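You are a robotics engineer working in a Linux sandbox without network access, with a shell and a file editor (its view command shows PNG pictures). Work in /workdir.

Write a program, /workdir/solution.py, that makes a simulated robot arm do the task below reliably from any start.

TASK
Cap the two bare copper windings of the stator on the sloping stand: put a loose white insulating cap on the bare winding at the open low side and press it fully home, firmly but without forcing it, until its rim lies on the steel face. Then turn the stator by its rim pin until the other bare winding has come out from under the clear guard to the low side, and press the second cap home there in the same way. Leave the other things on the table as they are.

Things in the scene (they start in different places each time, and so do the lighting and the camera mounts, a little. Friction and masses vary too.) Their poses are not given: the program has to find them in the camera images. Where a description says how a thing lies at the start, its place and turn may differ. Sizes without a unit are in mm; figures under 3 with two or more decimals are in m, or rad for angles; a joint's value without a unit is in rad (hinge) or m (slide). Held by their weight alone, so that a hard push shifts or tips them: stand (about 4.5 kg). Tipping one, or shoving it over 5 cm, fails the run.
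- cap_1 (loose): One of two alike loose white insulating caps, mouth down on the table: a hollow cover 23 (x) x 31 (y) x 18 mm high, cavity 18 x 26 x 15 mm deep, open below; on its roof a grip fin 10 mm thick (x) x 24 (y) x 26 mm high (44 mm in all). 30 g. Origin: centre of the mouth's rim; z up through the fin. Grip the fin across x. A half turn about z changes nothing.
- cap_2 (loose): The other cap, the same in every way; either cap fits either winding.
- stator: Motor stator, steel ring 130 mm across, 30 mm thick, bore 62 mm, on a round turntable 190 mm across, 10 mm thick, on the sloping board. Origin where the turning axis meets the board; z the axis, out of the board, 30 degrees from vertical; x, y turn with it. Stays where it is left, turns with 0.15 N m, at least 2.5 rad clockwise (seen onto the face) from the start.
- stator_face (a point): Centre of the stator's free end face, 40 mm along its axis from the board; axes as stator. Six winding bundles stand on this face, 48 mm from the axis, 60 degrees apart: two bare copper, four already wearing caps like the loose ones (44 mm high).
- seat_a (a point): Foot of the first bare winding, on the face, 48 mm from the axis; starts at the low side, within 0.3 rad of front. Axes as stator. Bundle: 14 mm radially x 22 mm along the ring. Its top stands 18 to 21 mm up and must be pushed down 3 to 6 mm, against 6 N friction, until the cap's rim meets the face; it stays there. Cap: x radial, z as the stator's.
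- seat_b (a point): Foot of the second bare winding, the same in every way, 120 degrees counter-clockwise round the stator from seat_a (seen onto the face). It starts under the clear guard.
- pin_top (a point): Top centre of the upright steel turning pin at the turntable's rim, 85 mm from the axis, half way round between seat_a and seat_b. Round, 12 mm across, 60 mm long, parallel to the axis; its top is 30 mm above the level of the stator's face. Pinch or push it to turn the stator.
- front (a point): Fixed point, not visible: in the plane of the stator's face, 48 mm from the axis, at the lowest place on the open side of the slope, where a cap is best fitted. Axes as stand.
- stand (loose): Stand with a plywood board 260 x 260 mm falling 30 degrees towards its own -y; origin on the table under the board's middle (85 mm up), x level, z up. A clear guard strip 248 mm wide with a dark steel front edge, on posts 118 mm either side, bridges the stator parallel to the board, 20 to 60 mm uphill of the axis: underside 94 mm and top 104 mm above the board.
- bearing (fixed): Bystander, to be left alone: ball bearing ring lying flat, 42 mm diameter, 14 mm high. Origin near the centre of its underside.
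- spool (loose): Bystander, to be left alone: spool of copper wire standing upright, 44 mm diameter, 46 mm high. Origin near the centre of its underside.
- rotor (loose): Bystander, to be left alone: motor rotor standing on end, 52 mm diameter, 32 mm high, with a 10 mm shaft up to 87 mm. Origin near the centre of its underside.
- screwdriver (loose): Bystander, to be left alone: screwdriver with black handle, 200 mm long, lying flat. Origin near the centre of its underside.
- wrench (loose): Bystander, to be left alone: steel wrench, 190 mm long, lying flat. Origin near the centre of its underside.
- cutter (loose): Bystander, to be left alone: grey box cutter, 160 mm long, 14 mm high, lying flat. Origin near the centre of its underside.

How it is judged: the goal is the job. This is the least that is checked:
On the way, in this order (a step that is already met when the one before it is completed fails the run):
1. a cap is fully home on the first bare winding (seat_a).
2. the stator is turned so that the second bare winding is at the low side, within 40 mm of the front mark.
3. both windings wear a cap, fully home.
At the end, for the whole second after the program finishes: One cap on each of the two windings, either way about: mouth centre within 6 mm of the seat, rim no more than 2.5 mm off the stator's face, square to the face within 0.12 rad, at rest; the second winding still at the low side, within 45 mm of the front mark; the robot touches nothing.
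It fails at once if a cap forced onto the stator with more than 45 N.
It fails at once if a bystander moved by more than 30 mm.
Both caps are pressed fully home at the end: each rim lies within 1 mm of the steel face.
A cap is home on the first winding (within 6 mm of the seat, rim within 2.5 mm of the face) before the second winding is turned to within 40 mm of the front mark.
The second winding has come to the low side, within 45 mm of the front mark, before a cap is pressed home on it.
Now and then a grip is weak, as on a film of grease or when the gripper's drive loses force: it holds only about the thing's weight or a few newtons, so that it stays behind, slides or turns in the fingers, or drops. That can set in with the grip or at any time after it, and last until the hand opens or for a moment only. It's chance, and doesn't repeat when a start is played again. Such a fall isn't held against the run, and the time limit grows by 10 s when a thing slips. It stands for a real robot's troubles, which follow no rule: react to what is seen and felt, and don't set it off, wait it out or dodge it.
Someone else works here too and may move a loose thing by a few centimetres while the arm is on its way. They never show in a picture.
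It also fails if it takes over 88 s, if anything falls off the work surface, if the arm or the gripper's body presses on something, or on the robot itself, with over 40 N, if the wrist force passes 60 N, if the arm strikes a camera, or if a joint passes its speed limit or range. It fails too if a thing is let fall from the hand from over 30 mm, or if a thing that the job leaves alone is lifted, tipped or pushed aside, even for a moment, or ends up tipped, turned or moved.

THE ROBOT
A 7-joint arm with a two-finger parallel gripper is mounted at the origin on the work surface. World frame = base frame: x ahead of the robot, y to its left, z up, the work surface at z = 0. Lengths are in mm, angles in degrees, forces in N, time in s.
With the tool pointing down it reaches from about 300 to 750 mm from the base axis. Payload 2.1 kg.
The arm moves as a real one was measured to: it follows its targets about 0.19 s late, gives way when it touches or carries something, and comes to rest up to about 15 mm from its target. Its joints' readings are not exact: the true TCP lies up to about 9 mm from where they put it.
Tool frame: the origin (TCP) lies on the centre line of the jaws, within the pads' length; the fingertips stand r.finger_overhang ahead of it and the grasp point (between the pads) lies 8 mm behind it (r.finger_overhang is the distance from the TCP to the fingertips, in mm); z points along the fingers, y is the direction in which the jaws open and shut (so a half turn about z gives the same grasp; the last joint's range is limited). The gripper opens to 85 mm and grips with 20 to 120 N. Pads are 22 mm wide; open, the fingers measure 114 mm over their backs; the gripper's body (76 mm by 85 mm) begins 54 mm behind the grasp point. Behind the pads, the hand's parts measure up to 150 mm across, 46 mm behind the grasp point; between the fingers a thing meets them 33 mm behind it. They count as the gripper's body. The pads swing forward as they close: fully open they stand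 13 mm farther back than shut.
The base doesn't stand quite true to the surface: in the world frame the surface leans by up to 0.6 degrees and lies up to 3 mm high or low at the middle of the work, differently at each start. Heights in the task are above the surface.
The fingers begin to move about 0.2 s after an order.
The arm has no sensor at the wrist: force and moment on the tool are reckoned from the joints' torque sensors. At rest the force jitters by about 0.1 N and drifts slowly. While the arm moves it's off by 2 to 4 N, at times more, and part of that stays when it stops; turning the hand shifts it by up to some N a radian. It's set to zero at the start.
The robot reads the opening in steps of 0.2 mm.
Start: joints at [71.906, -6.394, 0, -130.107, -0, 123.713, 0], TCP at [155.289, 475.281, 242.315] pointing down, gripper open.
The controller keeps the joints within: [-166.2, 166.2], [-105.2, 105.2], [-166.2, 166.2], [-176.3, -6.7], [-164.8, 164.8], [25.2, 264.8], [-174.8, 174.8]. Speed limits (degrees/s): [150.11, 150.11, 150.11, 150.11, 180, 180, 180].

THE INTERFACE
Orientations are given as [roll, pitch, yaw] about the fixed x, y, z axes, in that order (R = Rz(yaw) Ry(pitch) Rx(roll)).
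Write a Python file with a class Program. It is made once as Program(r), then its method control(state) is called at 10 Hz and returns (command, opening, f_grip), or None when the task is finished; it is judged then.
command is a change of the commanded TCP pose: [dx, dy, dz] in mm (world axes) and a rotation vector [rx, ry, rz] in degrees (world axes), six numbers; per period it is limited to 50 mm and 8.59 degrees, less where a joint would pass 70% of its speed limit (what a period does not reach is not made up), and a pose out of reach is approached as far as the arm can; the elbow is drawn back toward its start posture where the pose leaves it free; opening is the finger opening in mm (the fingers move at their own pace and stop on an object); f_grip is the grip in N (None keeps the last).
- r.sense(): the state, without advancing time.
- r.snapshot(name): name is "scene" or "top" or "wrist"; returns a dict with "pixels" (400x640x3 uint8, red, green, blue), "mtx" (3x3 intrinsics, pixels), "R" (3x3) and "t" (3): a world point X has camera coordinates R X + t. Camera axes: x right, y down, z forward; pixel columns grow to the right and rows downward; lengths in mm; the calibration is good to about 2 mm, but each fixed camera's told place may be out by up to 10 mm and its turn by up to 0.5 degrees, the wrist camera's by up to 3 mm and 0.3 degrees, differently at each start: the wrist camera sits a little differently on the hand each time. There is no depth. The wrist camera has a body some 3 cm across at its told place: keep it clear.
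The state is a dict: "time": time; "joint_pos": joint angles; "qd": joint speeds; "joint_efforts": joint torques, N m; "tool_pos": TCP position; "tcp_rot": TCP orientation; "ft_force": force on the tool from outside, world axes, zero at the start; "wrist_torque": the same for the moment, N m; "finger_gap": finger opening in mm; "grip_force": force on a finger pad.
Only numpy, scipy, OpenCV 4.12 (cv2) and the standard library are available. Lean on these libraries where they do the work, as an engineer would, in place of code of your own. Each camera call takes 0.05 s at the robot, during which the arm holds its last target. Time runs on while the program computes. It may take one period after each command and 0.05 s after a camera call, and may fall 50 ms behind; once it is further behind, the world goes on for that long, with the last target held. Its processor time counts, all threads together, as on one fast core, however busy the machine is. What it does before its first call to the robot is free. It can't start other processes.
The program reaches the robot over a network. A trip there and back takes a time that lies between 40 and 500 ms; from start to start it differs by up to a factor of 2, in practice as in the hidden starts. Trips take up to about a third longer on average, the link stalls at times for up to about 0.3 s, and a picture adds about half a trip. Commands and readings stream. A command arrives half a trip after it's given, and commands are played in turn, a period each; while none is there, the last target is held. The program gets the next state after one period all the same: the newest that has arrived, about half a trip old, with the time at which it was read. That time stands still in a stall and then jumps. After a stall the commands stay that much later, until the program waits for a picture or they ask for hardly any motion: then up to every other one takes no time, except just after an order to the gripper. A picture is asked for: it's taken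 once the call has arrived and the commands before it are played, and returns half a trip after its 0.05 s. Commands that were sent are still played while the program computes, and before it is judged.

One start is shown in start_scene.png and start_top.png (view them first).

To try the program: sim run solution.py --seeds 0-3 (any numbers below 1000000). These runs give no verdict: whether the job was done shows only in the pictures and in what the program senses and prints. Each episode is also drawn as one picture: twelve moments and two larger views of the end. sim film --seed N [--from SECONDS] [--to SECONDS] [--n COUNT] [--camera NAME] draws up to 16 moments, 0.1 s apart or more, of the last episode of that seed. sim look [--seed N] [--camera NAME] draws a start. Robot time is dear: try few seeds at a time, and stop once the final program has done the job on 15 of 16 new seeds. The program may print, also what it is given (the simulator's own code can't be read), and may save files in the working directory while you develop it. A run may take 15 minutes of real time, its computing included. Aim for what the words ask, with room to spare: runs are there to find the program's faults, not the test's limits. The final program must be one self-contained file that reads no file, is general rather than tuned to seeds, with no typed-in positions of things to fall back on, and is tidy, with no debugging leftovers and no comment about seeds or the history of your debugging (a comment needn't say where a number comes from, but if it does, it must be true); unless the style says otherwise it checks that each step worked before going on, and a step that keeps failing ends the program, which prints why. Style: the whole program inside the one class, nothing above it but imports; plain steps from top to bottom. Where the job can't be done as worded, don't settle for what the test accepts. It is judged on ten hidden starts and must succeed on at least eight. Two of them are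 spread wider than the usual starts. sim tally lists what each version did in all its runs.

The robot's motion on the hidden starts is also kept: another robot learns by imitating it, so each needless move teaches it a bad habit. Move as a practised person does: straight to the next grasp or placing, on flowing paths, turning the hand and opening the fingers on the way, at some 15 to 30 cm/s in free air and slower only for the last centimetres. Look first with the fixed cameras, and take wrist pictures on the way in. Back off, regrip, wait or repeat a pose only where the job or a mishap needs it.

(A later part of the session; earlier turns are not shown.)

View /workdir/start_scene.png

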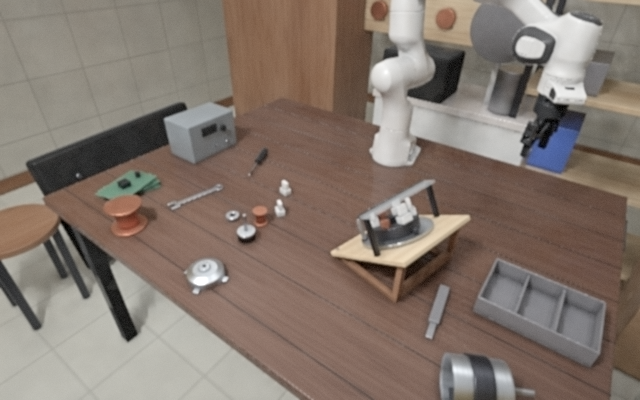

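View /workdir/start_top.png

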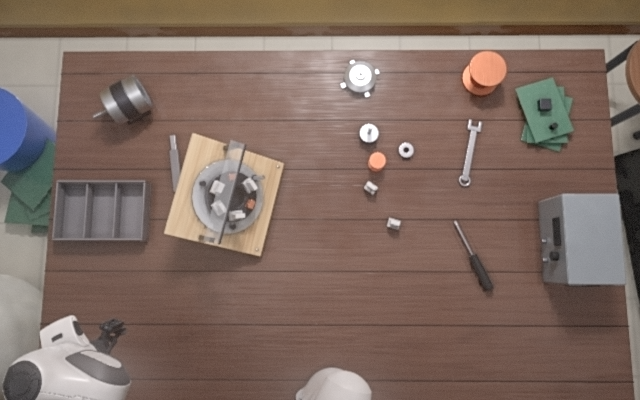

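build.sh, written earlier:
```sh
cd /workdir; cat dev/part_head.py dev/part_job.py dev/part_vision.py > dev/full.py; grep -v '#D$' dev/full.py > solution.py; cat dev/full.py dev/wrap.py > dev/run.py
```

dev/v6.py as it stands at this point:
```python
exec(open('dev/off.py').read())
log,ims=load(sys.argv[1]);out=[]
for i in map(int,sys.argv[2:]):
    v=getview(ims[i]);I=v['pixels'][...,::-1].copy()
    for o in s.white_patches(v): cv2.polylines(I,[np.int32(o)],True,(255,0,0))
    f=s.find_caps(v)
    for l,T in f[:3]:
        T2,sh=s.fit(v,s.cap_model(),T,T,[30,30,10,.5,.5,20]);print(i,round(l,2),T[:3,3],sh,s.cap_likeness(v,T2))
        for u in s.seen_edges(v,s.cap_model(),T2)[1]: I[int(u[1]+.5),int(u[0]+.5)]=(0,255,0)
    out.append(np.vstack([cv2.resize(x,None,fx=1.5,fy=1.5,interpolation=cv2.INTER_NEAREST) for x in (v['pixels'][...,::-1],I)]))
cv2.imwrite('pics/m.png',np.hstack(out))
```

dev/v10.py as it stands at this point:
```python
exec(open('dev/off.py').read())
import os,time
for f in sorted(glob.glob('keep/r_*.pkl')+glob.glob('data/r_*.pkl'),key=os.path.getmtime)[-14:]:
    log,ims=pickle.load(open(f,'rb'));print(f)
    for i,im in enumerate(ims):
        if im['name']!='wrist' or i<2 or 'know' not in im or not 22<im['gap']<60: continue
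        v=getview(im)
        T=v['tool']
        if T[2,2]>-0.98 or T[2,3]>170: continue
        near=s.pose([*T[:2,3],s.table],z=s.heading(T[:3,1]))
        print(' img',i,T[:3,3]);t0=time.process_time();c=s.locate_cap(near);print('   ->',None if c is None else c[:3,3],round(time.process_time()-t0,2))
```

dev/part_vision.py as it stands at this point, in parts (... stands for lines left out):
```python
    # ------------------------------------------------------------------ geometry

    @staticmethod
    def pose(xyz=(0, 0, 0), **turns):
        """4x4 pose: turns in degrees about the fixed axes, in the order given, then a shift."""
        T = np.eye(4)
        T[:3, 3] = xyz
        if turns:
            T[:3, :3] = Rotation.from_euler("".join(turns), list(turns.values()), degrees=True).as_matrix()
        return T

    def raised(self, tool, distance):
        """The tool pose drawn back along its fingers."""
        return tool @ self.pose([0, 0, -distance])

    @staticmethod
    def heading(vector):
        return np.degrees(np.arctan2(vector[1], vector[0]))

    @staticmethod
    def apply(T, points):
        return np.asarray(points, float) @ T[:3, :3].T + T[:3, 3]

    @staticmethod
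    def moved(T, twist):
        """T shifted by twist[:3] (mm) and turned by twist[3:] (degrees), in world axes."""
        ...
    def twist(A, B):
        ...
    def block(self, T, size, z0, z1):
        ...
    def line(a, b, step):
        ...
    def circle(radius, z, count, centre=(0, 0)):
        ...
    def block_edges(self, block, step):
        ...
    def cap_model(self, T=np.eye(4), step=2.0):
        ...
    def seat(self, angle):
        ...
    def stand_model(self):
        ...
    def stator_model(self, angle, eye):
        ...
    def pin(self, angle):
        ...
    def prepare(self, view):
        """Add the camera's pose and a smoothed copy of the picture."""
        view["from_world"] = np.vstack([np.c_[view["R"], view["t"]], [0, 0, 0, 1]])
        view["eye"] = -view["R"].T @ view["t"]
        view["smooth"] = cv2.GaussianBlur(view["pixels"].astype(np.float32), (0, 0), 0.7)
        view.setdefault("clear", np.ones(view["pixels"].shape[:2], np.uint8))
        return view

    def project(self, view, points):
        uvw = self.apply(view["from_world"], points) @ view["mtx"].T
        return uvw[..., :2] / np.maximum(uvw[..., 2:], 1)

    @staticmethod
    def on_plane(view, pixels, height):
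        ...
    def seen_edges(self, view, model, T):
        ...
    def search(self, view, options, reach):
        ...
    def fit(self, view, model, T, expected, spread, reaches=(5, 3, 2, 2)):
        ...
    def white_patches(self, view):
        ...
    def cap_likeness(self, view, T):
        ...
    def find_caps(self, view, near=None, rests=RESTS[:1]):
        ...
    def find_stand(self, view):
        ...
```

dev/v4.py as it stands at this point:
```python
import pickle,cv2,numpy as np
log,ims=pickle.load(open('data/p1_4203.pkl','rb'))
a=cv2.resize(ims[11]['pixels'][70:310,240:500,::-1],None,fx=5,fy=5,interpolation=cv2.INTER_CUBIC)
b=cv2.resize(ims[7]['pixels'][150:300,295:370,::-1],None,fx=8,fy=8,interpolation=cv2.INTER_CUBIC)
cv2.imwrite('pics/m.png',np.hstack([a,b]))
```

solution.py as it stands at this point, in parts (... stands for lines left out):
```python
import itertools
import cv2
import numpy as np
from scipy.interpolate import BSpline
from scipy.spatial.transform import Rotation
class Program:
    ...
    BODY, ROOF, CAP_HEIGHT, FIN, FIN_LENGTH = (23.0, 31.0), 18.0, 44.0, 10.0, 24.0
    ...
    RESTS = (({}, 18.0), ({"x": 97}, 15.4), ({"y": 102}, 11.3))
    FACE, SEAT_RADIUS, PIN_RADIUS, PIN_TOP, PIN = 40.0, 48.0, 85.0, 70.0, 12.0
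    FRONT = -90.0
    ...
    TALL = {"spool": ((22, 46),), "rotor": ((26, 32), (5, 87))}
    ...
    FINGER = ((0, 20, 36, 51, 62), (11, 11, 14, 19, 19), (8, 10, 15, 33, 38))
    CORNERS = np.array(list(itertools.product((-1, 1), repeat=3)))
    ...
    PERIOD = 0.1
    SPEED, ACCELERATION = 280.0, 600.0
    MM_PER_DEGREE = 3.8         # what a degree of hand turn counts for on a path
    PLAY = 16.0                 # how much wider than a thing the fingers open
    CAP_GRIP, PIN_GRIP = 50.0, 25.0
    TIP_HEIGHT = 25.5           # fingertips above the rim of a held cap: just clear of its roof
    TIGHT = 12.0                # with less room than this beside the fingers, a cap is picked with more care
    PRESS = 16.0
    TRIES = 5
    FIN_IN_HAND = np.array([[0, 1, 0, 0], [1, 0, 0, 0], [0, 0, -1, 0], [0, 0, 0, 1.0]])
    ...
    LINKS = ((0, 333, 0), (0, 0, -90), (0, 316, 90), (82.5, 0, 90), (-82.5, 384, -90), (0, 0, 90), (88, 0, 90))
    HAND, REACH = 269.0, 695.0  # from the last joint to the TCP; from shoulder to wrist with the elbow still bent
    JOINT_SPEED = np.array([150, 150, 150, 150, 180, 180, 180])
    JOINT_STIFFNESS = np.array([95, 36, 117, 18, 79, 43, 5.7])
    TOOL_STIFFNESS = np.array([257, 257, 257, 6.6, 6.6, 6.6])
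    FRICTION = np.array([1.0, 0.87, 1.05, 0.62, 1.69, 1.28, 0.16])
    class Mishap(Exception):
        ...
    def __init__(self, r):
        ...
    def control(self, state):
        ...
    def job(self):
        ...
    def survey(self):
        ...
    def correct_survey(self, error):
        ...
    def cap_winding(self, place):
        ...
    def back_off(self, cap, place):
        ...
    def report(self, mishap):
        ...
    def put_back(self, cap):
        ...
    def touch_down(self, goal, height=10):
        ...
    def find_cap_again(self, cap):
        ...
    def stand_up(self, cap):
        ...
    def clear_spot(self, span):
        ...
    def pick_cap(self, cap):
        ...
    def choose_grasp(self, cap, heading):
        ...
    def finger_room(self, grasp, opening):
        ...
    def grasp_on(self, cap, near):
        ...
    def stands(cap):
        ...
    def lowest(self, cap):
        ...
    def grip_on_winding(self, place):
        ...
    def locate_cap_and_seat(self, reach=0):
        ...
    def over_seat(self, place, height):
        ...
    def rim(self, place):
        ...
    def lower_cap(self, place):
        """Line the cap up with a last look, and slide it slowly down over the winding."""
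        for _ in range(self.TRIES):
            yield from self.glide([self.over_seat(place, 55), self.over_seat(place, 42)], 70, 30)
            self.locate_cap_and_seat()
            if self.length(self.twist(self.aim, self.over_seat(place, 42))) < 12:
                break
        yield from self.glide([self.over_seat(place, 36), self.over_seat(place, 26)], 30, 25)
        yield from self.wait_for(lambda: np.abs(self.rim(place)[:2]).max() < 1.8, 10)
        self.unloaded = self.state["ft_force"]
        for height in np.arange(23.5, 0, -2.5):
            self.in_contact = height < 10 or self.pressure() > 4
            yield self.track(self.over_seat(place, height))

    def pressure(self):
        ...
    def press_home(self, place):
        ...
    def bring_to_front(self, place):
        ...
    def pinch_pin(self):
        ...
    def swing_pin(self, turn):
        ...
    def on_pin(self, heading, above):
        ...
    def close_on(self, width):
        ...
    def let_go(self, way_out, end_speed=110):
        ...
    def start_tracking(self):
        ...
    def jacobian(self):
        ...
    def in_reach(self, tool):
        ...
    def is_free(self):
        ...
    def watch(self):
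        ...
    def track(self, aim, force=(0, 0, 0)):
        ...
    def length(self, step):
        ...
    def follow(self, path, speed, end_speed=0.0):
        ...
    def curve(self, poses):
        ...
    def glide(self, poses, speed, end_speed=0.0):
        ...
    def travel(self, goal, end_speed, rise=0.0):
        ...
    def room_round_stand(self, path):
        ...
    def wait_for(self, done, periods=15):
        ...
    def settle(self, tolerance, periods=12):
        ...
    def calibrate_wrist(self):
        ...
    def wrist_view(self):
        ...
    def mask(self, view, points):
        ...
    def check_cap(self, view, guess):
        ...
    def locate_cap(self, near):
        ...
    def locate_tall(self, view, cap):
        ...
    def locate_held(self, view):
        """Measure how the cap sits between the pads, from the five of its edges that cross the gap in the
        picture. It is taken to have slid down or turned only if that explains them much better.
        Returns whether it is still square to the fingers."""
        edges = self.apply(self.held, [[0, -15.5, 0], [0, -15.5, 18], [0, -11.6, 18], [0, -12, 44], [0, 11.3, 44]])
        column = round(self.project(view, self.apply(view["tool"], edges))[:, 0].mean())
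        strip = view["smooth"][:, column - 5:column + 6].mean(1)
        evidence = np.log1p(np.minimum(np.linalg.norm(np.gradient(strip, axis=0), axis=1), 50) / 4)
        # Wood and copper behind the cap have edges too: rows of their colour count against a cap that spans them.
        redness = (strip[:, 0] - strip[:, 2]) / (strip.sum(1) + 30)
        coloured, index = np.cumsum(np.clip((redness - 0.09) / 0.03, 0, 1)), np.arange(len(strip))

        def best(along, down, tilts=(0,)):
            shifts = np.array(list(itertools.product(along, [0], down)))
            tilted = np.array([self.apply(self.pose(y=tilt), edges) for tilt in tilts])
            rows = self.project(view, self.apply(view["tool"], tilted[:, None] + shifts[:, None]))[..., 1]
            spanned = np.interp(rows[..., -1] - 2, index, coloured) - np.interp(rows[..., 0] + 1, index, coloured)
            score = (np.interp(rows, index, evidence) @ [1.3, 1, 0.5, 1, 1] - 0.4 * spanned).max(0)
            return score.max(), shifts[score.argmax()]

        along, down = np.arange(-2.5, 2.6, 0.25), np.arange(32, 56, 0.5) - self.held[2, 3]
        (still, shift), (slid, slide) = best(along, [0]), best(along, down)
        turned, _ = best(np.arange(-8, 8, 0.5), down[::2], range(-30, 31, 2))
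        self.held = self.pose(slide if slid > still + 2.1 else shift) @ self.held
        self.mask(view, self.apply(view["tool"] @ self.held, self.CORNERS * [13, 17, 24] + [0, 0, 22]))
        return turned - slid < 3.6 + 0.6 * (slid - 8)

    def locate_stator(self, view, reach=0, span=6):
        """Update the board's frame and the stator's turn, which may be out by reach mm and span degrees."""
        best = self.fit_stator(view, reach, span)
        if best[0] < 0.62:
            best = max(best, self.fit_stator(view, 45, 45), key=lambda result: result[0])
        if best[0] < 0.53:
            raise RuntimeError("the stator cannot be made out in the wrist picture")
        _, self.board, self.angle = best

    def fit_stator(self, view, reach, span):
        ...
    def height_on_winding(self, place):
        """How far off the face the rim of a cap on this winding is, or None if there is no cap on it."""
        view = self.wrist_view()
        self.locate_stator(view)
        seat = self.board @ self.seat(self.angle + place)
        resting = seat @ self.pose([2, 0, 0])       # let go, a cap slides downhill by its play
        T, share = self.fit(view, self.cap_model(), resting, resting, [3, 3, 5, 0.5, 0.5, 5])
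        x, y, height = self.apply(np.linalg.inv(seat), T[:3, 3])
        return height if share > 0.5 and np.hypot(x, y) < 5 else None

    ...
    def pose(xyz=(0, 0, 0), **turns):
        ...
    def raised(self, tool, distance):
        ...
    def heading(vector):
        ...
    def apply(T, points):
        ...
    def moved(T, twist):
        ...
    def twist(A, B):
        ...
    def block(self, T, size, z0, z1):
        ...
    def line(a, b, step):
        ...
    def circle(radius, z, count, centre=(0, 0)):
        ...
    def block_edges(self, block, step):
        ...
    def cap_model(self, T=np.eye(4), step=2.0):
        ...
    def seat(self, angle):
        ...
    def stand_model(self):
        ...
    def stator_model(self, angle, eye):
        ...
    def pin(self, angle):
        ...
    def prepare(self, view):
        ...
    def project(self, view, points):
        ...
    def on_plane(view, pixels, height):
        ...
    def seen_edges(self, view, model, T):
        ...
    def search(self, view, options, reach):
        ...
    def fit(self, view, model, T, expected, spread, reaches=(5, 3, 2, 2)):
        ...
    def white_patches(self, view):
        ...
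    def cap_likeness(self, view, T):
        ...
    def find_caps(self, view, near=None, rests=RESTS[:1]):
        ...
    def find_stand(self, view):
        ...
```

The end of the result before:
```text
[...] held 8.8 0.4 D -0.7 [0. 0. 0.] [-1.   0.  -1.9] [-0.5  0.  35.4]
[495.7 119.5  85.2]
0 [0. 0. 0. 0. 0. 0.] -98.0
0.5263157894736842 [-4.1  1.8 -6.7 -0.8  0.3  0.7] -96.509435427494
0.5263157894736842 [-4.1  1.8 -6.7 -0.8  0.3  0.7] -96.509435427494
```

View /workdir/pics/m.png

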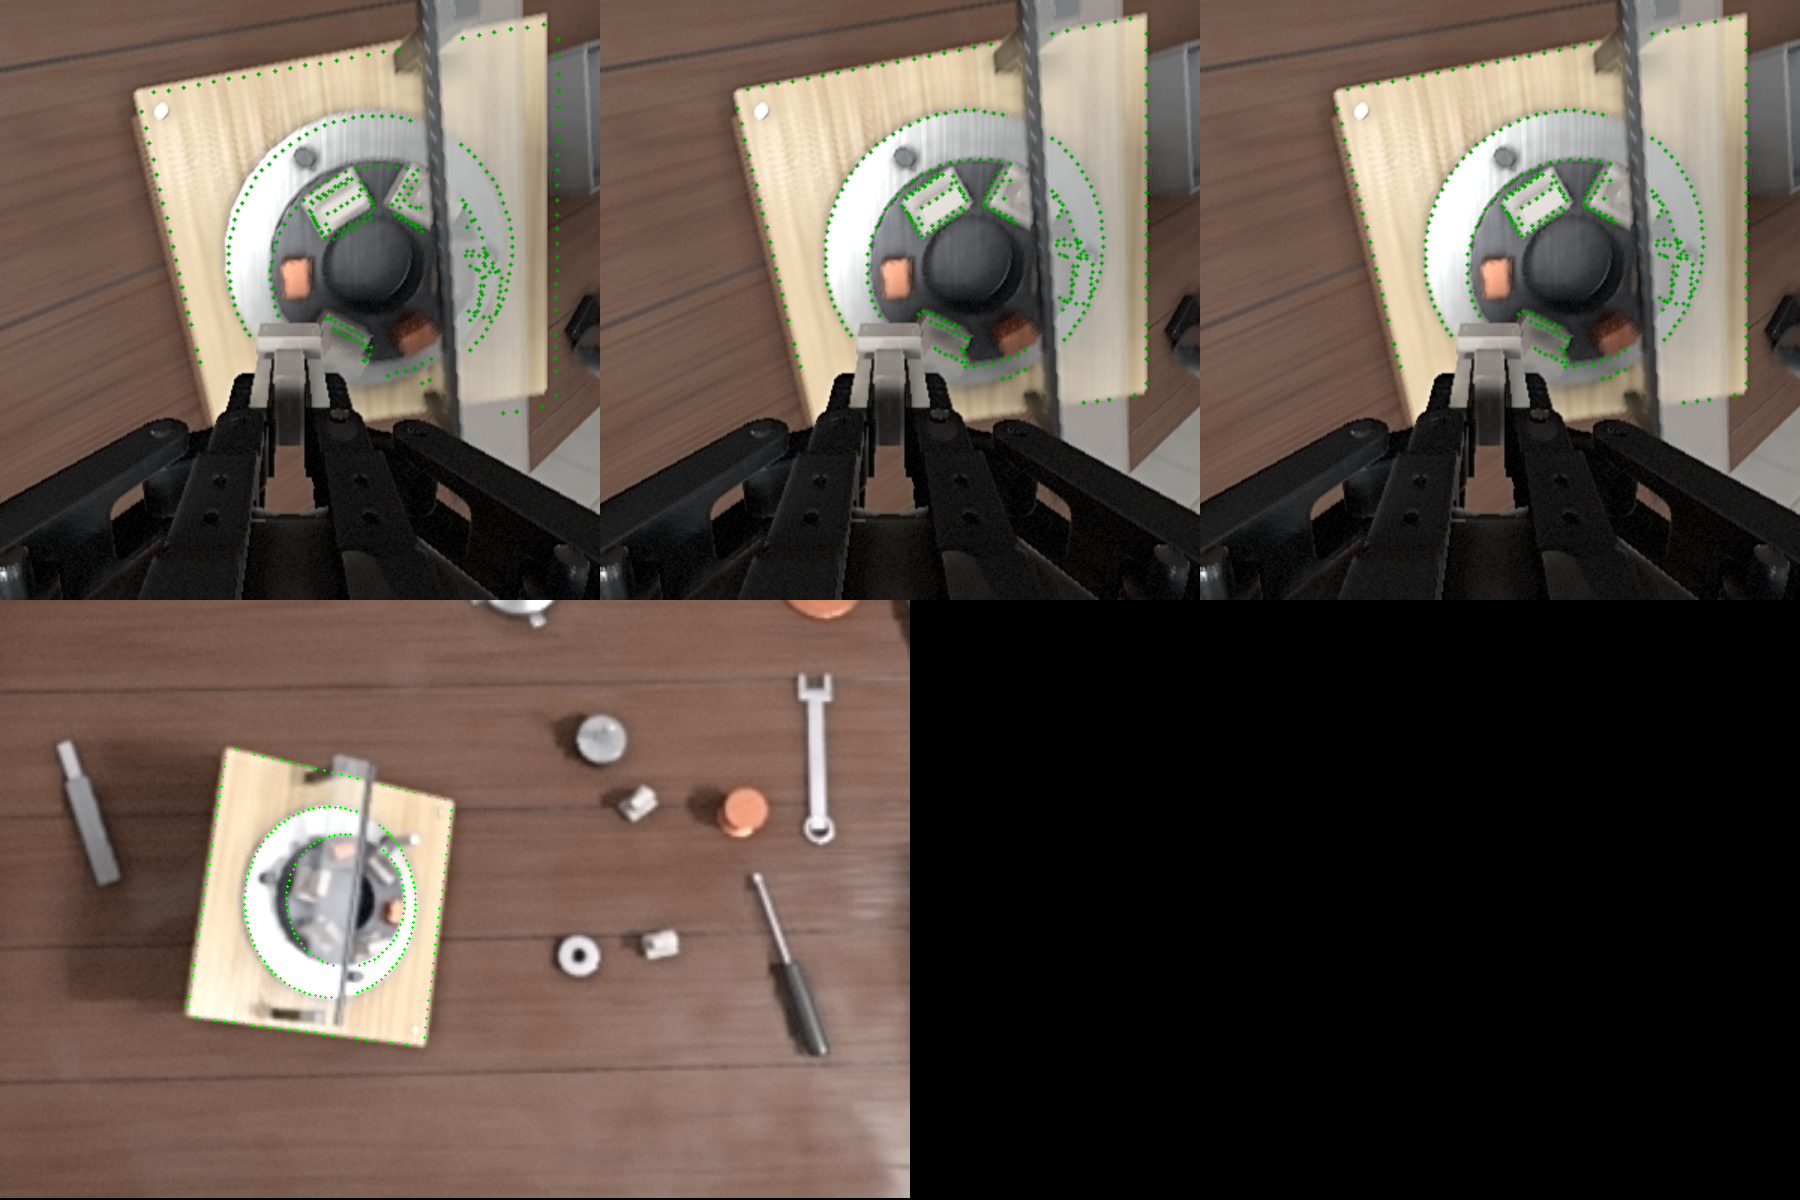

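```bash
cd /workdir && cat > dev/v20.py <<'E'
exec(open('dev/off.py').read())
import os,io,contextlib
rng=np.random.default_rng(0);seen=set();R_=[]
for f in sorted(glob.glob('data/r_*.pkl')+glob.glob('keep/r_*.pkl'),key=os.path.getmtime)[::-1]:
    log,ims=pickle.load(open(f,'rb'));tag=int(ims[0]['t'][0]*1000)%100000
    if tag in seen or 'know' not in ims[0] or len(ims)<5: continue
    seen.add(tag);o=[]
    for im in [i for i in ims[2:] if i['name']=='wrist' and -.93<getview(i)['tool'][2,2]][:7]:
      for haze in (0,1):
       with contextlib.redirect_stdout(io.StringIO()):
        im2=dict(im)
        if haze: im2['pixels']=np.uint8(im['pixels']*0.45+110)
        v=getview(im2)
        if im['gap']<12: s.locate_held(v)
        B,A=s.board,s.angle
        a=s.fit_stator(v,15,6);w=s.fit_stator(v,45,45)
        s.angle=A+25;x=s.fit_stator(v,0,6)
       R_.append((haze,a[0],w[0],x[0],abs(a[2]-A),abs(w[2]-A),np.abs(s.twist(B,a[1])[:3]).max(),np.abs(s.twist(B,w[1])[:3]).max(),tag))
R_=np.array(R_);np.set_printoptions(precision=2)
for h in (0,1):
    r=R_[R_[:,0]==h];print(h,len(r),'true',np.percentile(r[:,1],[0,5,50]),'wrong',np.percentile(r[:,3],[50,95,100]),'wrong>true',(r[:,3]>r[:,1]).sum())
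    print(r[(r[:,4:8].max(1)>3)])
E
python3 dev/v20.py
```

```text
0 119 true [0.51 0.69 0.78] wrong [0.47 0.54 0.61] wrong>true 1
[[    0.       0.53     0.53     0.32     1.49     1.49     6.7      6.7  27449.  ]
 [    0.       0.82     0.82     0.43     0.01     0.01     4.91     4.91 55459.  ]
 [    0.       0.74     0.74     0.38     0.08     0.08     5.45     5.45 55459.  ]
 [    0.       0.82     0.82     0.34     0.75     0.75     8.88     8.88 92924.  ]
 [    0.       0.79     0.79     0.48     0.01     0.01     5.24     5.24 55953.  ]
 [    0.       0.79     0.79     0.49     0.43     0.43     4.6      4.6  55953.  ]
 [    0.       0.51     0.83     0.54     6.09    15.11     0.2      0.2   4203.  ]]
1 119 true [0.41 0.57 0.72] wrong [0.4  0.48 0.53] wrong>true 1
[[    1.       0.41     0.41     0.26     1.54     1.54     5.83     5.83 27449.  ]
 [    1.       0.66     0.66     0.33     0.06     0.06     4.96     4.96 55459.  ]
 [    1.       0.59     0.59     0.35     0.07     0.07     5.52     5.52 55459.  ]
 [    1.       0.76     0.76     0.47     0.74     0.74     8.74     8.74 92924.  ]
 [    1.       0.76     0.76     0.46     0.03     0.03     5.27     5.27 55953.  ]
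 [    1.       0.78     0.78     0.4      0.44     0.44     4.66     4.66 55953.  ]
 [    1.       0.42     0.79     0.51     7.36    15.03     0.49     0.24  4203.  ]]
```

```bash
cd /workdir && sed -i 's/if best\[0\] < 0.62:/if best[0] < 0.66:/; s/if best\[0\] < 0.53:/if best[0] < 0.33:/' dev/part_job.py && sh dev/build.sh && cat > dev/v21.py <<'E'
exec(open('dev/off.py').read())
import os,io,contextlib
seen=set();P={}
for f in sorted(glob.glob('data/r_*.pkl')+glob.glob('keep/r_*.pkl'),key=os.path.getmtime)[::-1]:
    log,ims=pickle.load(open(f,'rb'));tag=int(ims[0]['t'][0]*1000)%100000
    if tag in seen or 'know' not in ims[0] or len(ims)<10: continue
    seen.add(tag);prev=0
    for im in ims[2:]:
        n=len(im['know']['capped']);kind=None
        if n>prev: kind,place='cap',im['know']['capped'][-1]
        elif n==1 and im['gap']>20 and im['know']['angle']<-195 and getview(im)['tool'][2,2]>-.93: kind,place='bare',120
        prev=n
        if not kind: continue
        for haze in (0,1):
            im2=dict(im)
            if haze: im2['pixels']=np.uint8(im['pixels']*0.45+110)
            v=getview(im2);seat=s.board@s.seat(s.angle+place);r0=seat@s.pose([2,0,0])
            T,sh=s.fit(v,s.cap_model(),r0,r0,[3,3,5,.5,.5,5]);P.setdefault((kind,haze),[]).append([sh,s.apply(np.linalg.inv(seat),T[:3,3])[2]])
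np.set_printoptions(precision=2)
for k,v in P.items(): print(k,len(v),np.percentile(v,[0,5,50,95,100],axis=0).T)
E
python3 dev/v21.py
```

```text
('cap', 0) 36 [[ 0.64  0.71  0.81  0.9   0.92]
 [-1.66 -0.9   0.28  1.67  1.78]]
('cap', 1) 36 [[ 0.56  0.6   0.76  0.84  0.89]
 [-1.79 -1.09  0.25  1.88  3.16]]
('bare', 0) 22 [[ 0.    0.01  0.4   0.62  0.64]
 [-3.11 -1.13  0.69  2.39  2.85]]
('bare', 1) 22 [[ 0.    0.01  0.34  0.6   0.64]
 [-7.03 -2.87  0.67  2.91  2.95]]
```

```bash
cd /workdir && python3 - <<'E'
p='/workdir/dev/part_job.py';t=open(p).read()
def rep(a,b):
    global t
    assert t.count(a)==1,a
    t=t.replace(a,b)
rep('''        redness = (strip[:, 0] - strip[:, 2]) / (strip.sum(1) + 30)
        coloured, index = np.cumsum(np.clip((redness - 0.09) / 0.03, 0, 1)), np.arange(len(strip))
''','''        coloured, index = np.cumsum(self.warm(strip)), np.arange(len(strip))
''')
rep('''        return height if share > 0.5 and np.hypot(x, y) < 5 else None
''','''        top = self.project(view, self.apply(seat, list(itertools.product((-4, 0, 4), (-8, -4, 0, 4, 8), [20]))))
        copper = self.warm(cv2.remap(view["smooth"], np.float32([top]), None, cv2.INTER_LINEAR)[0]).mean()
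        self.cu = copper  #D
        return height if share > 0.45 and copper < 0.3 and np.hypot(x, y) < 5 else None
''')
open(p,'w').write(t)
p='/workdir/dev/part_vision.py';t=open(p).read()
rep('''    def project(self, view, points):''','''    @staticmethod
    def warm(colours):
        """For each colour, 1 if it is that of wood or copper and 0 if it is neutral, like a cap's."""
        return np.clip(((colours[:, 0] - colours[:, 2]) / (colours.sum(1) + 30) - 0.09) / 0.03, 0, 1)

    def project(self, view, points):''')
open(p,'w').write(t)
t=open('/workdir/dev/v21.py').read()
t=t.replace("T,sh=s.fit(v,s.cap_model(),r0,r0,[3,3,5,.5,.5,5]);P.setdefault((kind,haze),[]).append([sh,s.apply(np.linalg.inv(seat),T[:3,3])[2]])",
"""with contextlib.redirect_stdout(io.StringIO()): h=s.height_on_winding(place)
            P.setdefault((kind,haze),[]).append([s.cu,h is not None])""")
open('/workdir/dev/v21.py','w').write(t)
E
sh dev/build.sh; python3 dev/v21.py
```

```text
('cap', 0) 36 [[0. 0. 0. 0. 0.]
 [1. 1. 1. 1. 1.]]
('cap', 1) 36 [[0. 0. 0. 0. 0.]
 [1. 1. 1. 1. 1.]]
('bare', 0) 22 [[0.   0.52 0.94 1.   1.  ]
 [0.   0.   0.   0.   0.  ]]
('bare', 1) 22 [[0.   0.   0.   0.   0.  ]
 [0.   0.   0.   0.95 1.  ]]
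```

```bash
cd /workdir && cat > dev/v22.py <<'E'
exec(open('dev/off.py').read())
for tag in ('37755','34987','96442','55459'):
    log,ims=load(tag);print(tag)
    for im0,im in zip(ims[2:],ims[3:]):
        if not(im['gap']<12 and im0['gap']<12 and .3<im['time']-im0['time']<1.5): continue
        k=im['know'];B=k['board']@s.seat(k['angle']+(120 if k['capped'] else 0));I=np.linalg.inv(B);o=[]
        for l in log:
            st=l[0]
            if im['time']-.5<=st['time']<im['time']+1.9:
                T=s.pose(st['tool_pos'],**dict(zip('xyz',st['tcp_rot'])))
                o.append([st['time']-im['time'],*s.apply(I@T,k['held'][:3,3]),*s.apply(I@l[4],k['held'][:3,3])])
        o=np.array(o)
        for n,c in zip(('t','rad','along','h','aim r','aim a','aim h'),o.T): print('%6s'%n,' '.join('%5.1f'%x for x in c))
        print()
E
python3 dev/v22.py
```

```text
37755
     t  -0.3  -0.2  -0.1   0.0   0.2   0.4   0.4   0.6   0.6   0.8   0.9   0.9   1.1   1.1   1.2   1.4   1.4   1.6   1.6   1.8   1.9
   rad -11.1 -10.2  -8.1  -4.4   2.7   2.9   2.4   1.8   1.4   1.4   1.8   2.2   2.8   3.1   3.1   2.8   2.5   2.4   2.4   2.4   2.4
 along  -5.9  -5.5  -4.5  -3.0  -0.7  -0.3   0.6   1.2   1.0   0.2  -0.2  -0.3  -0.8  -1.2  -0.4   0.5   1.2   1.3   1.3   1.3   1.4
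     h  68.7  66.3  64.1  59.4  41.8  38.6  36.9  34.1  29.8  26.7  26.0  25.5  24.2  21.7  21.0  20.9  20.6  19.5  17.9  15.9  14.3
 aim r  -2.0   0.3   0.8   0.2   0.0  -0.0  -0.0  -0.0   0.0  -0.0  -0.0  -0.0  -0.0  -0.0  -0.0  -0.0  -0.0  -0.0  -0.0  -0.0  -0.0
 aim a  -0.3   0.0   0.1   0.1   0.0  -0.0  -0.0  -0.0   0.0   0.0   0.0   0.0  -0.0   0.0  -0.0  -0.0  -0.0   0.0   0.0   0.0   0.0
 aim h  54.1  46.6  41.9  36.3  30.7  26.0  26.0  26.0  23.5  21.0  18.5  16.0  13.5  11.0   8.5   6.0   3.5   1.0   1.0   1.0   1.0

     t  -0.5  -0.4  -0.3  -0.2  -0.1   0.0   0.3   0.4   0.5   0.6   0.7   0.8   0.9   1.0   1.1   1.2   1.3   1.4   1.5   1.6   1.7   1.8   1.9
   rad   2.4   1.1   0.5   0.7   1.0   0.9  -0.4  -0.9  -0.6  -0.1   0.4   0.7   0.8   0.8   0.7   0.6   0.4   0.3   0.2   0.2   0.2   0.4   0.4
 along   2.2   2.7   4.0   4.9   5.3   5.6   1.9   0.4   0.3  -0.1  -0.6  -0.8  -0.7  -0.6  -0.5  -0.4  -0.4  -0.4  -0.4  -0.4  -0.6  -0.5  -0.6
     h  15.4  18.6  25.8  35.4  44.4  50.1  45.8  43.5  40.1  34.3  27.6  22.2  18.6  16.4  14.6  12.8  10.6   8.2   5.7   3.1   0.8   0.8   0.7
 aim r  -0.0  -0.0  -0.0  -0.0  -0.0  -0.0  -0.0  -0.0  -0.0  -0.0  -0.0  -0.0  -0.0  -0.0  -0.0  -0.0  -0.0  -0.0  -0.0  -0.0  -0.0  -0.0  -0.0
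 aim a  -0.3  -0.3  -0.3  -0.3  -0.3  -0.1  -0.0  -0.0  -0.0  -0.0  -0.0  -0.0  -0.0  -0.0  -0.0  -0.0  -0.0  -0.0  -0.0  -0.0  -0.0  -0.0  -0.0
 aim h  42.8  48.5  51.1  47.1  42.1  36.4  30.7  26.0  23.5  21.0  18.5  16.0  13.5  11.0   8.5   6.0   3.5   1.0   1.0   1.0   1.0   1.0   1.0

     t  -0.3  -0.2  -0.1   0.0   0.3   0.4   0.5   0.6   0.7   0.8   0.9   1.0   1.1   1.2   1.3   1.4   1.5   1.6   1.7   1.8   1.9
   rad  -3.1  -2.7  -0.3   2.5   4.8   3.9   3.1   2.3   1.0  -0.3  -0.9  -0.5   0.5   1.2   1.0   0.9   0.5   0.0  -0.3  -0.4  -0.3
 along  -2.0  -2.3  -1.9  -1.7  -0.9  -0.6   0.5   1.5   1.9   1.6   1.2   1.0   0.6  -0.1  -0.7  -1.2  -1.6  -1.8  -1.8  -1.9  -1.8
     h  76.8  72.1  66.8  59.6  39.9  37.8  36.5  34.0  30.3  26.4  23.9  23.2  22.8  21.6  19.8  17.6  15.1  12.7  10.2   7.7   5.7
 aim r   0.7   1.1   1.2   0.5   0.2   0.0   0.0   0.0   0.0   0.0   0.0   0.0   0.0   0.0   0.0   0.0   0.0   0.0   0.0   0.0   0.0
 aim a  -0.2   0.0   0.1   0.0  -0.0  -0.0   0.0   0.0   0.0   0.0   0.0   0.0   0.0   0.0   0.0   0.0   0.0   0.0   0.0   0.0   0.0
 aim h  52.7  45.6  41.3  37.4  33.4  29.4  26.0  26.0  26.0  23.5  21.0  18.5  16.0  13.5  11.0   8.5   6.0   3.5   1.0   1.0   1.0

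34987
     t  -0.3  -0.2  -0.1   0.0   0.2   0.3   0.4   0.5   0.6   0.7   0.8   0.9   1.0   1.1   1.2   1.3   1.4   1.5   1.6   1.7   1.8
   rad   0.1   0.9   2.3   3.5   4.3   4.5   4.1   3.3   2.2   1.4   1.1   1.0   0.9   0.6   0.0  -0.5  -0.6  -0.1   0.8   1.0   0.9
 along   0.3  -2.1  -2.2  -1.5  -0.9  -0.7   0.1   0.7   0.6  -0.1  -0.3  -0.3   0.1   0.1   0.1  -0.2  -0.3  -0.3  -0.1  -0.0   0.1
     h  78.0  73.0  68.1  60.1  41.6  37.9  35.5  32.3  28.5  26.5  26.3  26.3  26.0  24.5  21.4  17.5  13.9  11.0   8.9   7.0   5.0
 aim r   1.1   1.1   1.1   0.4   0.1   0.0   0.0   0.0   0.0   0.0   0.0  -0.0   0.0   0.0   0.0   0.0   0.0   0.0   0.0   0.0   0.0
 aim a  -0.6  -0.1  -0.1  -0.0  -0.0  -0.0  -0.0  -0.0  -0.0  -0.0   0.0  -0.0  -0.0  -0.0  -0.0  -0.0  -0.0  -0.0  -0.0  -0.0  -0.0
 aim h  54.7  46.7  41.8  36.2  30.6  26.0  26.0  26.0  26.0  23.5  21.0  18.5  16.0  13.5  11.0   8.5   6.0   3.5   1.0   1.0   1.0

     t  -0.3  -0.2  -0.1   0.0   0.2   0.3   0.4   0.5   0.6   0.7   0.8   0.9   1.0   1.1   1.2   1.3   1.4   1.5   1.6   1.7   1.8
   rad  -3.0  -2.5  -0.5   1.8   3.7   3.5   2.9   2.2   1.6   1.2   0.7   0.9   0.9   0.9   0.8   0.7   0.6   0.5   0.5   0.5   0.3
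 along   0.9  -1.4  -2.0  -2.2  -2.4  -2.3  -1.6  -0.6   0.1  -0.2  -0.6   0.1   0.4   0.4   0.3   0.3   0.2   0.2   0.2   0.2  -0.6
     h  74.1  69.7  65.1  57.6  40.2  36.7  34.9  33.0  30.4  27.5  26.0  24.5  22.2  19.4  16.7  14.0  11.4   8.9   6.7   4.1   1.4
 aim r   0.3   0.7   0.8   0.4   0.2   0.0   0.0   0.0  -0.0  -0.0  -0.0  -0.0  -0.0  -0.0  -0.0  -0.0  -0.0  -0.0  -0.0  -0.0  -0.0
 aim a  -0.3  -0.4  -0.4  -0.2  -0.1  -0.0   0.0   0.0   0.0   0.0   0.0   0.0   0.0   0.0   0.0   0.0   0.0   0.0   0.0   0.0   0.0
 aim h  52.7  45.7  41.4  37.4  33.5  29.5  26.0  26.0  23.5  21.0  18.5  16.0  13.5  11.0   8.5   6.0   3.5   1.0   1.0   1.0   1.0

96442
     t  -0.3  -0.2  -0.1   0.0   0.2   0.3   0.5   0.6   0.7   0.8   0.8   1.0   1.1   1.2   1.2   1.3   1.5   1.6   1.7   1.8   1.8
   rad  -4.3  -4.5  -2.8  -0.6   2.8   3.3   3.2   2.6   1.6   0.7   0.1   0.1   0.2   0.3   0.3   0.3   0.3   0.2   0.3   0.6   0.7
 along   1.9  -0.3  -1.2  -2.1  -2.6  -2.6  -2.0  -0.9  -0.2   0.0  -0.2  -0.2  -0.1  -0.1  -0.1  -0.1  -0.1  -0.1  -0.1   0.6   1.0
     h  77.9  73.7  70.2  63.8  43.0  39.6  38.1  36.3  33.1  29.4  26.7  25.0  23.1  20.7  18.1  15.4  12.7  10.1   7.7   7.5   7.4
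 aim r  -0.3   0.4   0.5   0.3   0.1   0.0  -0.0  -0.0  -0.0   0.0   0.0  -0.0  -0.0  -0.0  -0.0  -0.0  -0.0   0.0   0.0   0.0   0.0
 aim a  -0.4  -0.3  -0.2  -0.1  -0.0  -0.0  -0.0  -0.0   0.0   0.0   0.0   0.0  -0.0   0.0   0.0   0.0   0.0   0.0   0.0   0.0   0.0
 aim h  53.7  46.6  42.2  38.0  33.8  29.6  26.0  26.0  23.5  21.0  18.5  16.0  13.5  11.0   8.5   6.0   3.5   1.0   1.0   1.0   1.0

     t  -0.3  -0.2  -0.1   0.0   0.2   0.4   0.5   0.6   0.7   0.8   0.9   1.0   1.1   1.2   1.2   1.4   1.5   1.6   1.7   1.8   1.9
   rad  -2.7  -2.2  -0.0   2.4   3.7   3.1   2.5   1.7   0.7  -0.3  -0.7  -0.4   0.5   1.4   1.4   1.3   1.3   1.2   1.3   1.2   1.2
 along  -0.4   0.1   0.6   0.2  -1.5  -1.4  -0.7  -0.3  -0.2  -0.3  -0.5  -0.6  -0.7  -0.8  -0.7  -0.5  -0.4  -0.4  -0.1   0.2   0.1
     h  75.5  70.7  66.4  59.6  40.6  38.1  36.9  34.8  31.4  27.3  23.7  20.9  18.9  16.9  14.7  12.3   9.7   7.1   5.5   5.5   5.2
 aim r  -0.0   0.4   0.5   0.2   0.1   0.0  -0.0   0.0  -0.0   0.0   0.0   0.0   0.0  -0.0  -0.0  -0.0  -0.0  -0.0  -0.0  -0.0  -0.0
 aim a   0.1  -0.0  -0.0  -0.0  -0.0  -0.0   0.0   0.0   0.0   0.0  -0.0   0.0   0.0   0.0   0.0   0.0   0.0   0.0   0.0   0.0   0.0
 aim h  53.6  46.4  42.0  37.8  33.7  29.6  26.0  23.5  21.0  18.5  16.0  13.5  11.0   8.5   6.0   3.5   1.0   1.0   1.0   1.0   1.0

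55459
     t  -0.3  -0.2  -0.1   0.0   0.2   0.3   0.4   0.5   0.6   0.7   0.8   0.9   1.0   1.1   1.2   1.3   1.4   1.5   1.6   1.7   1.8
   rad -18.6 -17.2 -12.4  -4.9   5.6   6.7   5.8   3.9   2.0   0.9   0.4   0.4   0.7   1.2   1.2   0.7   0.2   0.4   0.9   1.1   1.1
 along -11.3 -11.6  -9.1  -6.1  -1.5  -0.2   0.8   1.0   0.7   0.1  -0.1   0.2   0.6   0.8   0.6   0.1  -0.2  -0.1   0.2   0.4   0.5
     h  67.1  63.0  59.2  53.9  41.0  38.4  36.4  33.6  29.8  26.2  24.8  24.9  24.6  22.8  20.0  16.9  13.9  11.5   9.4   7.2   4.9
 aim r  -3.7  -0.6  -0.1  -0.0  -0.0  -0.0  -0.0  -0.0  -0.0  -0.0  -0.0  -0.0  -0.0  -0.0  -0.0  -0.0  -0.0  -0.0  -0.0  -0.0  -0.0
 aim a  -2.6  -1.0  -0.7  -0.3  -0.1  -0.0  -0.0  -0.0  -0.0  -0.0  -0.0   0.0  -0.0  -0.0  -0.0  -0.0  -0.0  -0.0   0.0   0.0   0.0
 aim h  52.5  45.9  41.5  37.5  33.4  29.4  26.0  26.0  26.0  23.5  21.0  18.5  16.0  13.5  11.0   8.5   6.0   3.5   1.0   1.0   1.0

     t  -0.3  -0.2  -0.1   0.0   0.2   0.3   0.4   0.5   0.6   0.7   0.8   0.9   1.0   1.1   1.2   1.3   1.4   1.5   1.6   1.7   1.8
   rad   0.2   0.6   2.3   4.1   4.5   4.1   3.4   2.6   1.4   0.0  -0.5  -0.3   0.1  -0.1  -0.8  -1.8  -2.2  -1.8  -0.8  -0.1  -0.1
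 along  -4.5  -4.3  -3.1  -2.0  -2.7  -3.0  -2.3  -1.7  -1.7  -1.3   0.2   1.5   2.3   2.2   1.8   1.1   0.7   0.5   0.5   0.6   0.9
     h  76.1  70.2  64.7  57.3  40.3  36.7  34.3  31.3  27.6  25.3  24.6  24.0  22.4  19.8  17.0  13.6  10.8   8.4   6.3   4.3   4.1
 aim r   0.2   0.5   0.6   0.1   0.0   0.0   0.0   0.0   0.0   0.0   0.0   0.0   0.0   0.0   0.0   0.0   0.0   0.0   0.0   0.0   0.0
 aim a   0.4   0.4   0.4   0.1   0.0   0.0   0.0   0.0  -0.0   0.0   0.0   0.0  -0.0   0.0  -0.0  -0.0   0.0   0.0   0.0   0.0   0.0
 aim h  53.9  46.1  41.4  36.0  30.6  26.0  26.0  26.0  23.5  21.0  18.5  16.0  13.5  11.0   8.5   6.0   3.5   1.0   1.0   1.0   1.0
```

```bash
cd /workdir && sed -i 's/np.abs(self.rim(place)\[:2\]).max() < 1.8, 10/np.abs(self.rim(place)[:2]).max() < 1.1, 10/' dev/part_job.py && sh dev/build.sh && grep -n "max() < 1.1" solution.py; awk 'length>120{print FNR": "length}' solution.py; sim run solution.py --seeds 232,240-244 2>&1 | cut -c1-200 | grep -v -e drawn -e printed; sim tally | tail -1
```

```text
334:        yield from self.wait_for(lambda: np.abs(self.rim(place)[:2]).max() < 1.1, 10)
seed 232: ran (31.57 s, 0.52 s of it while the program computed)
  peaks (forces smoothed over 0.04 s; joint_speed as a share of its limit): {'wrist_N': 19.15, 'joint_speed': 0.54}
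    Both caps are home.
seed 240: ran (30.32 s, 0.17 s of it while the program computed)
  peaks (forces smoothed over 0.04 s; joint_speed as a share of its limit): {'wrist_N': 19.39, 'joint_speed': 0.4}
    Both caps are home.
seed 241: ran (33.27 s, 0.33 s of it while the program computed)
  peaks (forces smoothed over 0.04 s; joint_speed as a share of its limit): {'wrist_N': 21.23, 'joint_speed': 0.46}
    Both caps are home.
seed 242: ran (33.67 s, 0.14 s of it while the program computed)
  peaks (forces smoothed over 0.04 s; joint_speed as a share of its limit): {'wrist_N': 20.35, 'joint_speed': 0.44}; upsets: ['cap_1 was moved 24 mm at 3.5 s']
    Both caps are home.
seed 243: ran (30.07 s, 0.33 s of it while the program computed)
  peaks (forces smoothed over 0.04 s; joint_speed as a share of its limit): {'wrist_N': 16.11, 'joint_speed': 0.4}
    Both caps are home.
seed 244: ran (31.79 s, 0.18 s of it while the program computed)
  peaks (forces smoothed over 0.04 s; joint_speed as a share of its limit): {'wrist_N': 15.38, 'joint_speed': 0.43}
    Both caps are home.
6 run
version 27, solution.py as it stands: 6 runs, on seeds 232,240-244; peak wrist force 21 N, highest fall 0 mm, largest shift of a thing to be left alone 0 mm
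```

```bash
cd /workdir && sim run solution.py --seeds 245-250 2>&1 | cut -c1-200 | grep -v -e drawn -e printed; sim tally | tail -1
```

```text
seed 245: ran (30.13 s, 0.31 s of it while the program computed)
  peaks (forces smoothed over 0.04 s; joint_speed as a share of its limit): {'wrist_N': 19.58, 'joint_speed': 0.44}; upsets: ['cap_1 was moved 32 mm at 2.6 s']
    Both caps are home.
seed 246: ran (33.85 s, 0.13 s of it while the program computed)
  peaks (forces smoothed over 0.04 s; joint_speed as a share of its limit): {'wrist_N': 21.25, 'joint_speed': 0.39}
    Both caps are home.
seed 247: ran (31.25 s, 0.14 s of it while the program computed)
  peaks (forces smoothed over 0.04 s; joint_speed as a share of its limit): {'wrist_N': 19.58, 'joint_speed': 0.42}
    Both caps are home.
seed 248: ran (33.32 s, 0.16 s of it while the program computed)
  peaks (forces smoothed over 0.04 s; joint_speed as a share of its limit): {'wrist_N': 21.97, 'joint_speed': 0.4}
    Both caps are home.
seed 249: ran (30.89 s, 0.22 s of it while the program computed)
  peaks (forces smoothed over 0.04 s; joint_speed as a share of its limit): {'wrist_N': 18.52, 'joint_speed': 0.45}
    Both caps are home.
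seed 250: ran (31.99 s, 0.36 s of it while the program computed)
  peaks (forces smoothed over 0.04 s; joint_speed as a share of its limit): {'wrist_N': 15.85, 'joint_speed': 0.42}
    Both caps are home.
6 run
version 27, solution.py as it stands: 12 runs, on seeds 232,240-250; peak wrist force 22 N, highest fall 0 mm, largest shift of a thing to be left alone 0 mm
```

```bash
cd /workdir && sim run solution.py --seeds 251-255 2>&1 | cut -c1-200 | grep -v -e drawn -e printed; sim tally | tail -6; python3 - <<'E'
import cv2,glob,numpy as np,os
T=[]
for n in range(240,256):
    I=cv2.imread(max(glob.glob('pics/film_*_%d.png'%n),key=os.path.getmtime))[730:1030,200:500].copy();cv2.putText(I,str(n),(4,18),0,.6,(0,0,255),2);T.append(I)
cv2.imwrite('pics/m.png',np.vstack([np.hstack(T[k:k+4]) for k in range(0,16,4)]))
E
grep -nE "open\(|pickle|seed|#D" solution.py; head -9 solution.py
```

View /workdir/pics/m.png

```text
seed 251: ran (41.81 s, 0.47 s of it while the program computed)
  peaks (forces smoothed over 0.04 s; joint_speed as a share of its limit): {'wrist_N': 23.15, 'joint_speed': 0.45}; upsets: ['cap_1 was moved 26 mm at 21.5 s']
    At 22.3 s no cap stands where one was expected.
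    At 35.5 s the cap caught on the winding.
    Both caps are home.
seed 252: ran (29.9 s, 0.08 s of it while the program computed)
  peaks (forces smoothed over 0.04 s; joint_speed as a share of its limit): {'wrist_N': 19.29, 'joint_speed': 0.41}
    Both caps are home.
seed 253: ran (33.12 s, 0.21 s of it while the program computed)
  peaks (forces smoothed over 0.04 s; joint_speed as a share of its limit): {'wrist_N': 19.24, 'joint_speed': 0.51}; upsets: ['cap_1 was moved 15 mm at 3.1 s']
    Both caps are home.
seed 254: ran (35.52 s, 0.21 s of it while the program computed)
  peaks (forces smoothed over 0.04 s; joint_speed as a share of its limit): {'wrist_N': 17.86, 'joint_speed': 0.43}
    Both caps are home.
seed 255: ran (30.88 s, 0.34 s of it while the program computed)
  peaks (forces smoothed over 0.04 s; joint_speed as a share of its limit): {'wrist_N': 20.45, 'joint_speed': 0.47}; upsets: ['cap_1 was moved 26 mm at 3.4 s']
    Both caps are home.
5 run
version 22, solution.py: 16 runs, on seeds 210-225; peak wrist force 22 N, highest fall 0 mm, largest shift of a thing to be left alone 44 mm
version 23, dev/run.py: 1 runs, on seeds 215; peak wrist force 24 N, highest fall 0 mm, largest shift of a thing to be left alone 0 mm
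version 24, dev/run.py: 2 runs, on seeds 213,222; peak wrist force 20 N, highest fall 0 mm, largest shift of a thing to be left alone 0 mm
version 25, solution.py: 5 runs, on seeds 230-234; peak wrist force 20 N, highest fall 0 mm, largest shift of a thing to be left alone 0 mm
version 26, dev/run.py: 1 runs, on seeds 232; peak wrist force 2 N, highest fall 0 mm, largest shift of a thing to be left alone 0 mm
version 27, solution.py as it stands: 17 runs, on seeds 232,240-255; peak wrist force 23 N, highest fall 0 mm, largest shift of a thing to be left alone 0 mm
import itertools

import cv2
import numpy as np
from scipy.interpolate import BSpline
from scipy.spatial.transform import Rotation


class Program:
```

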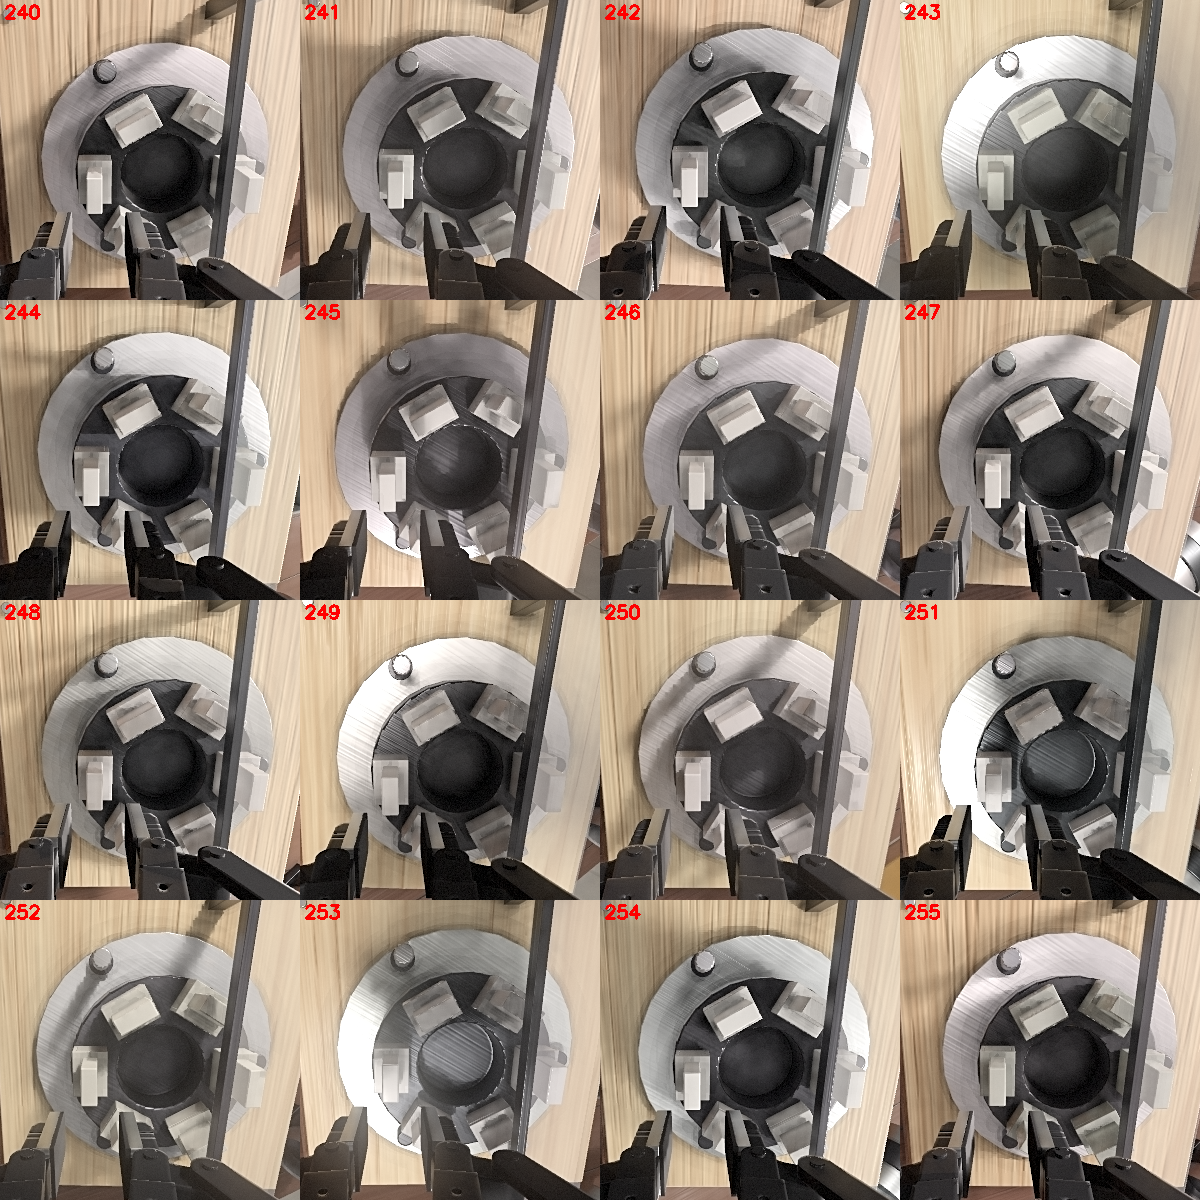

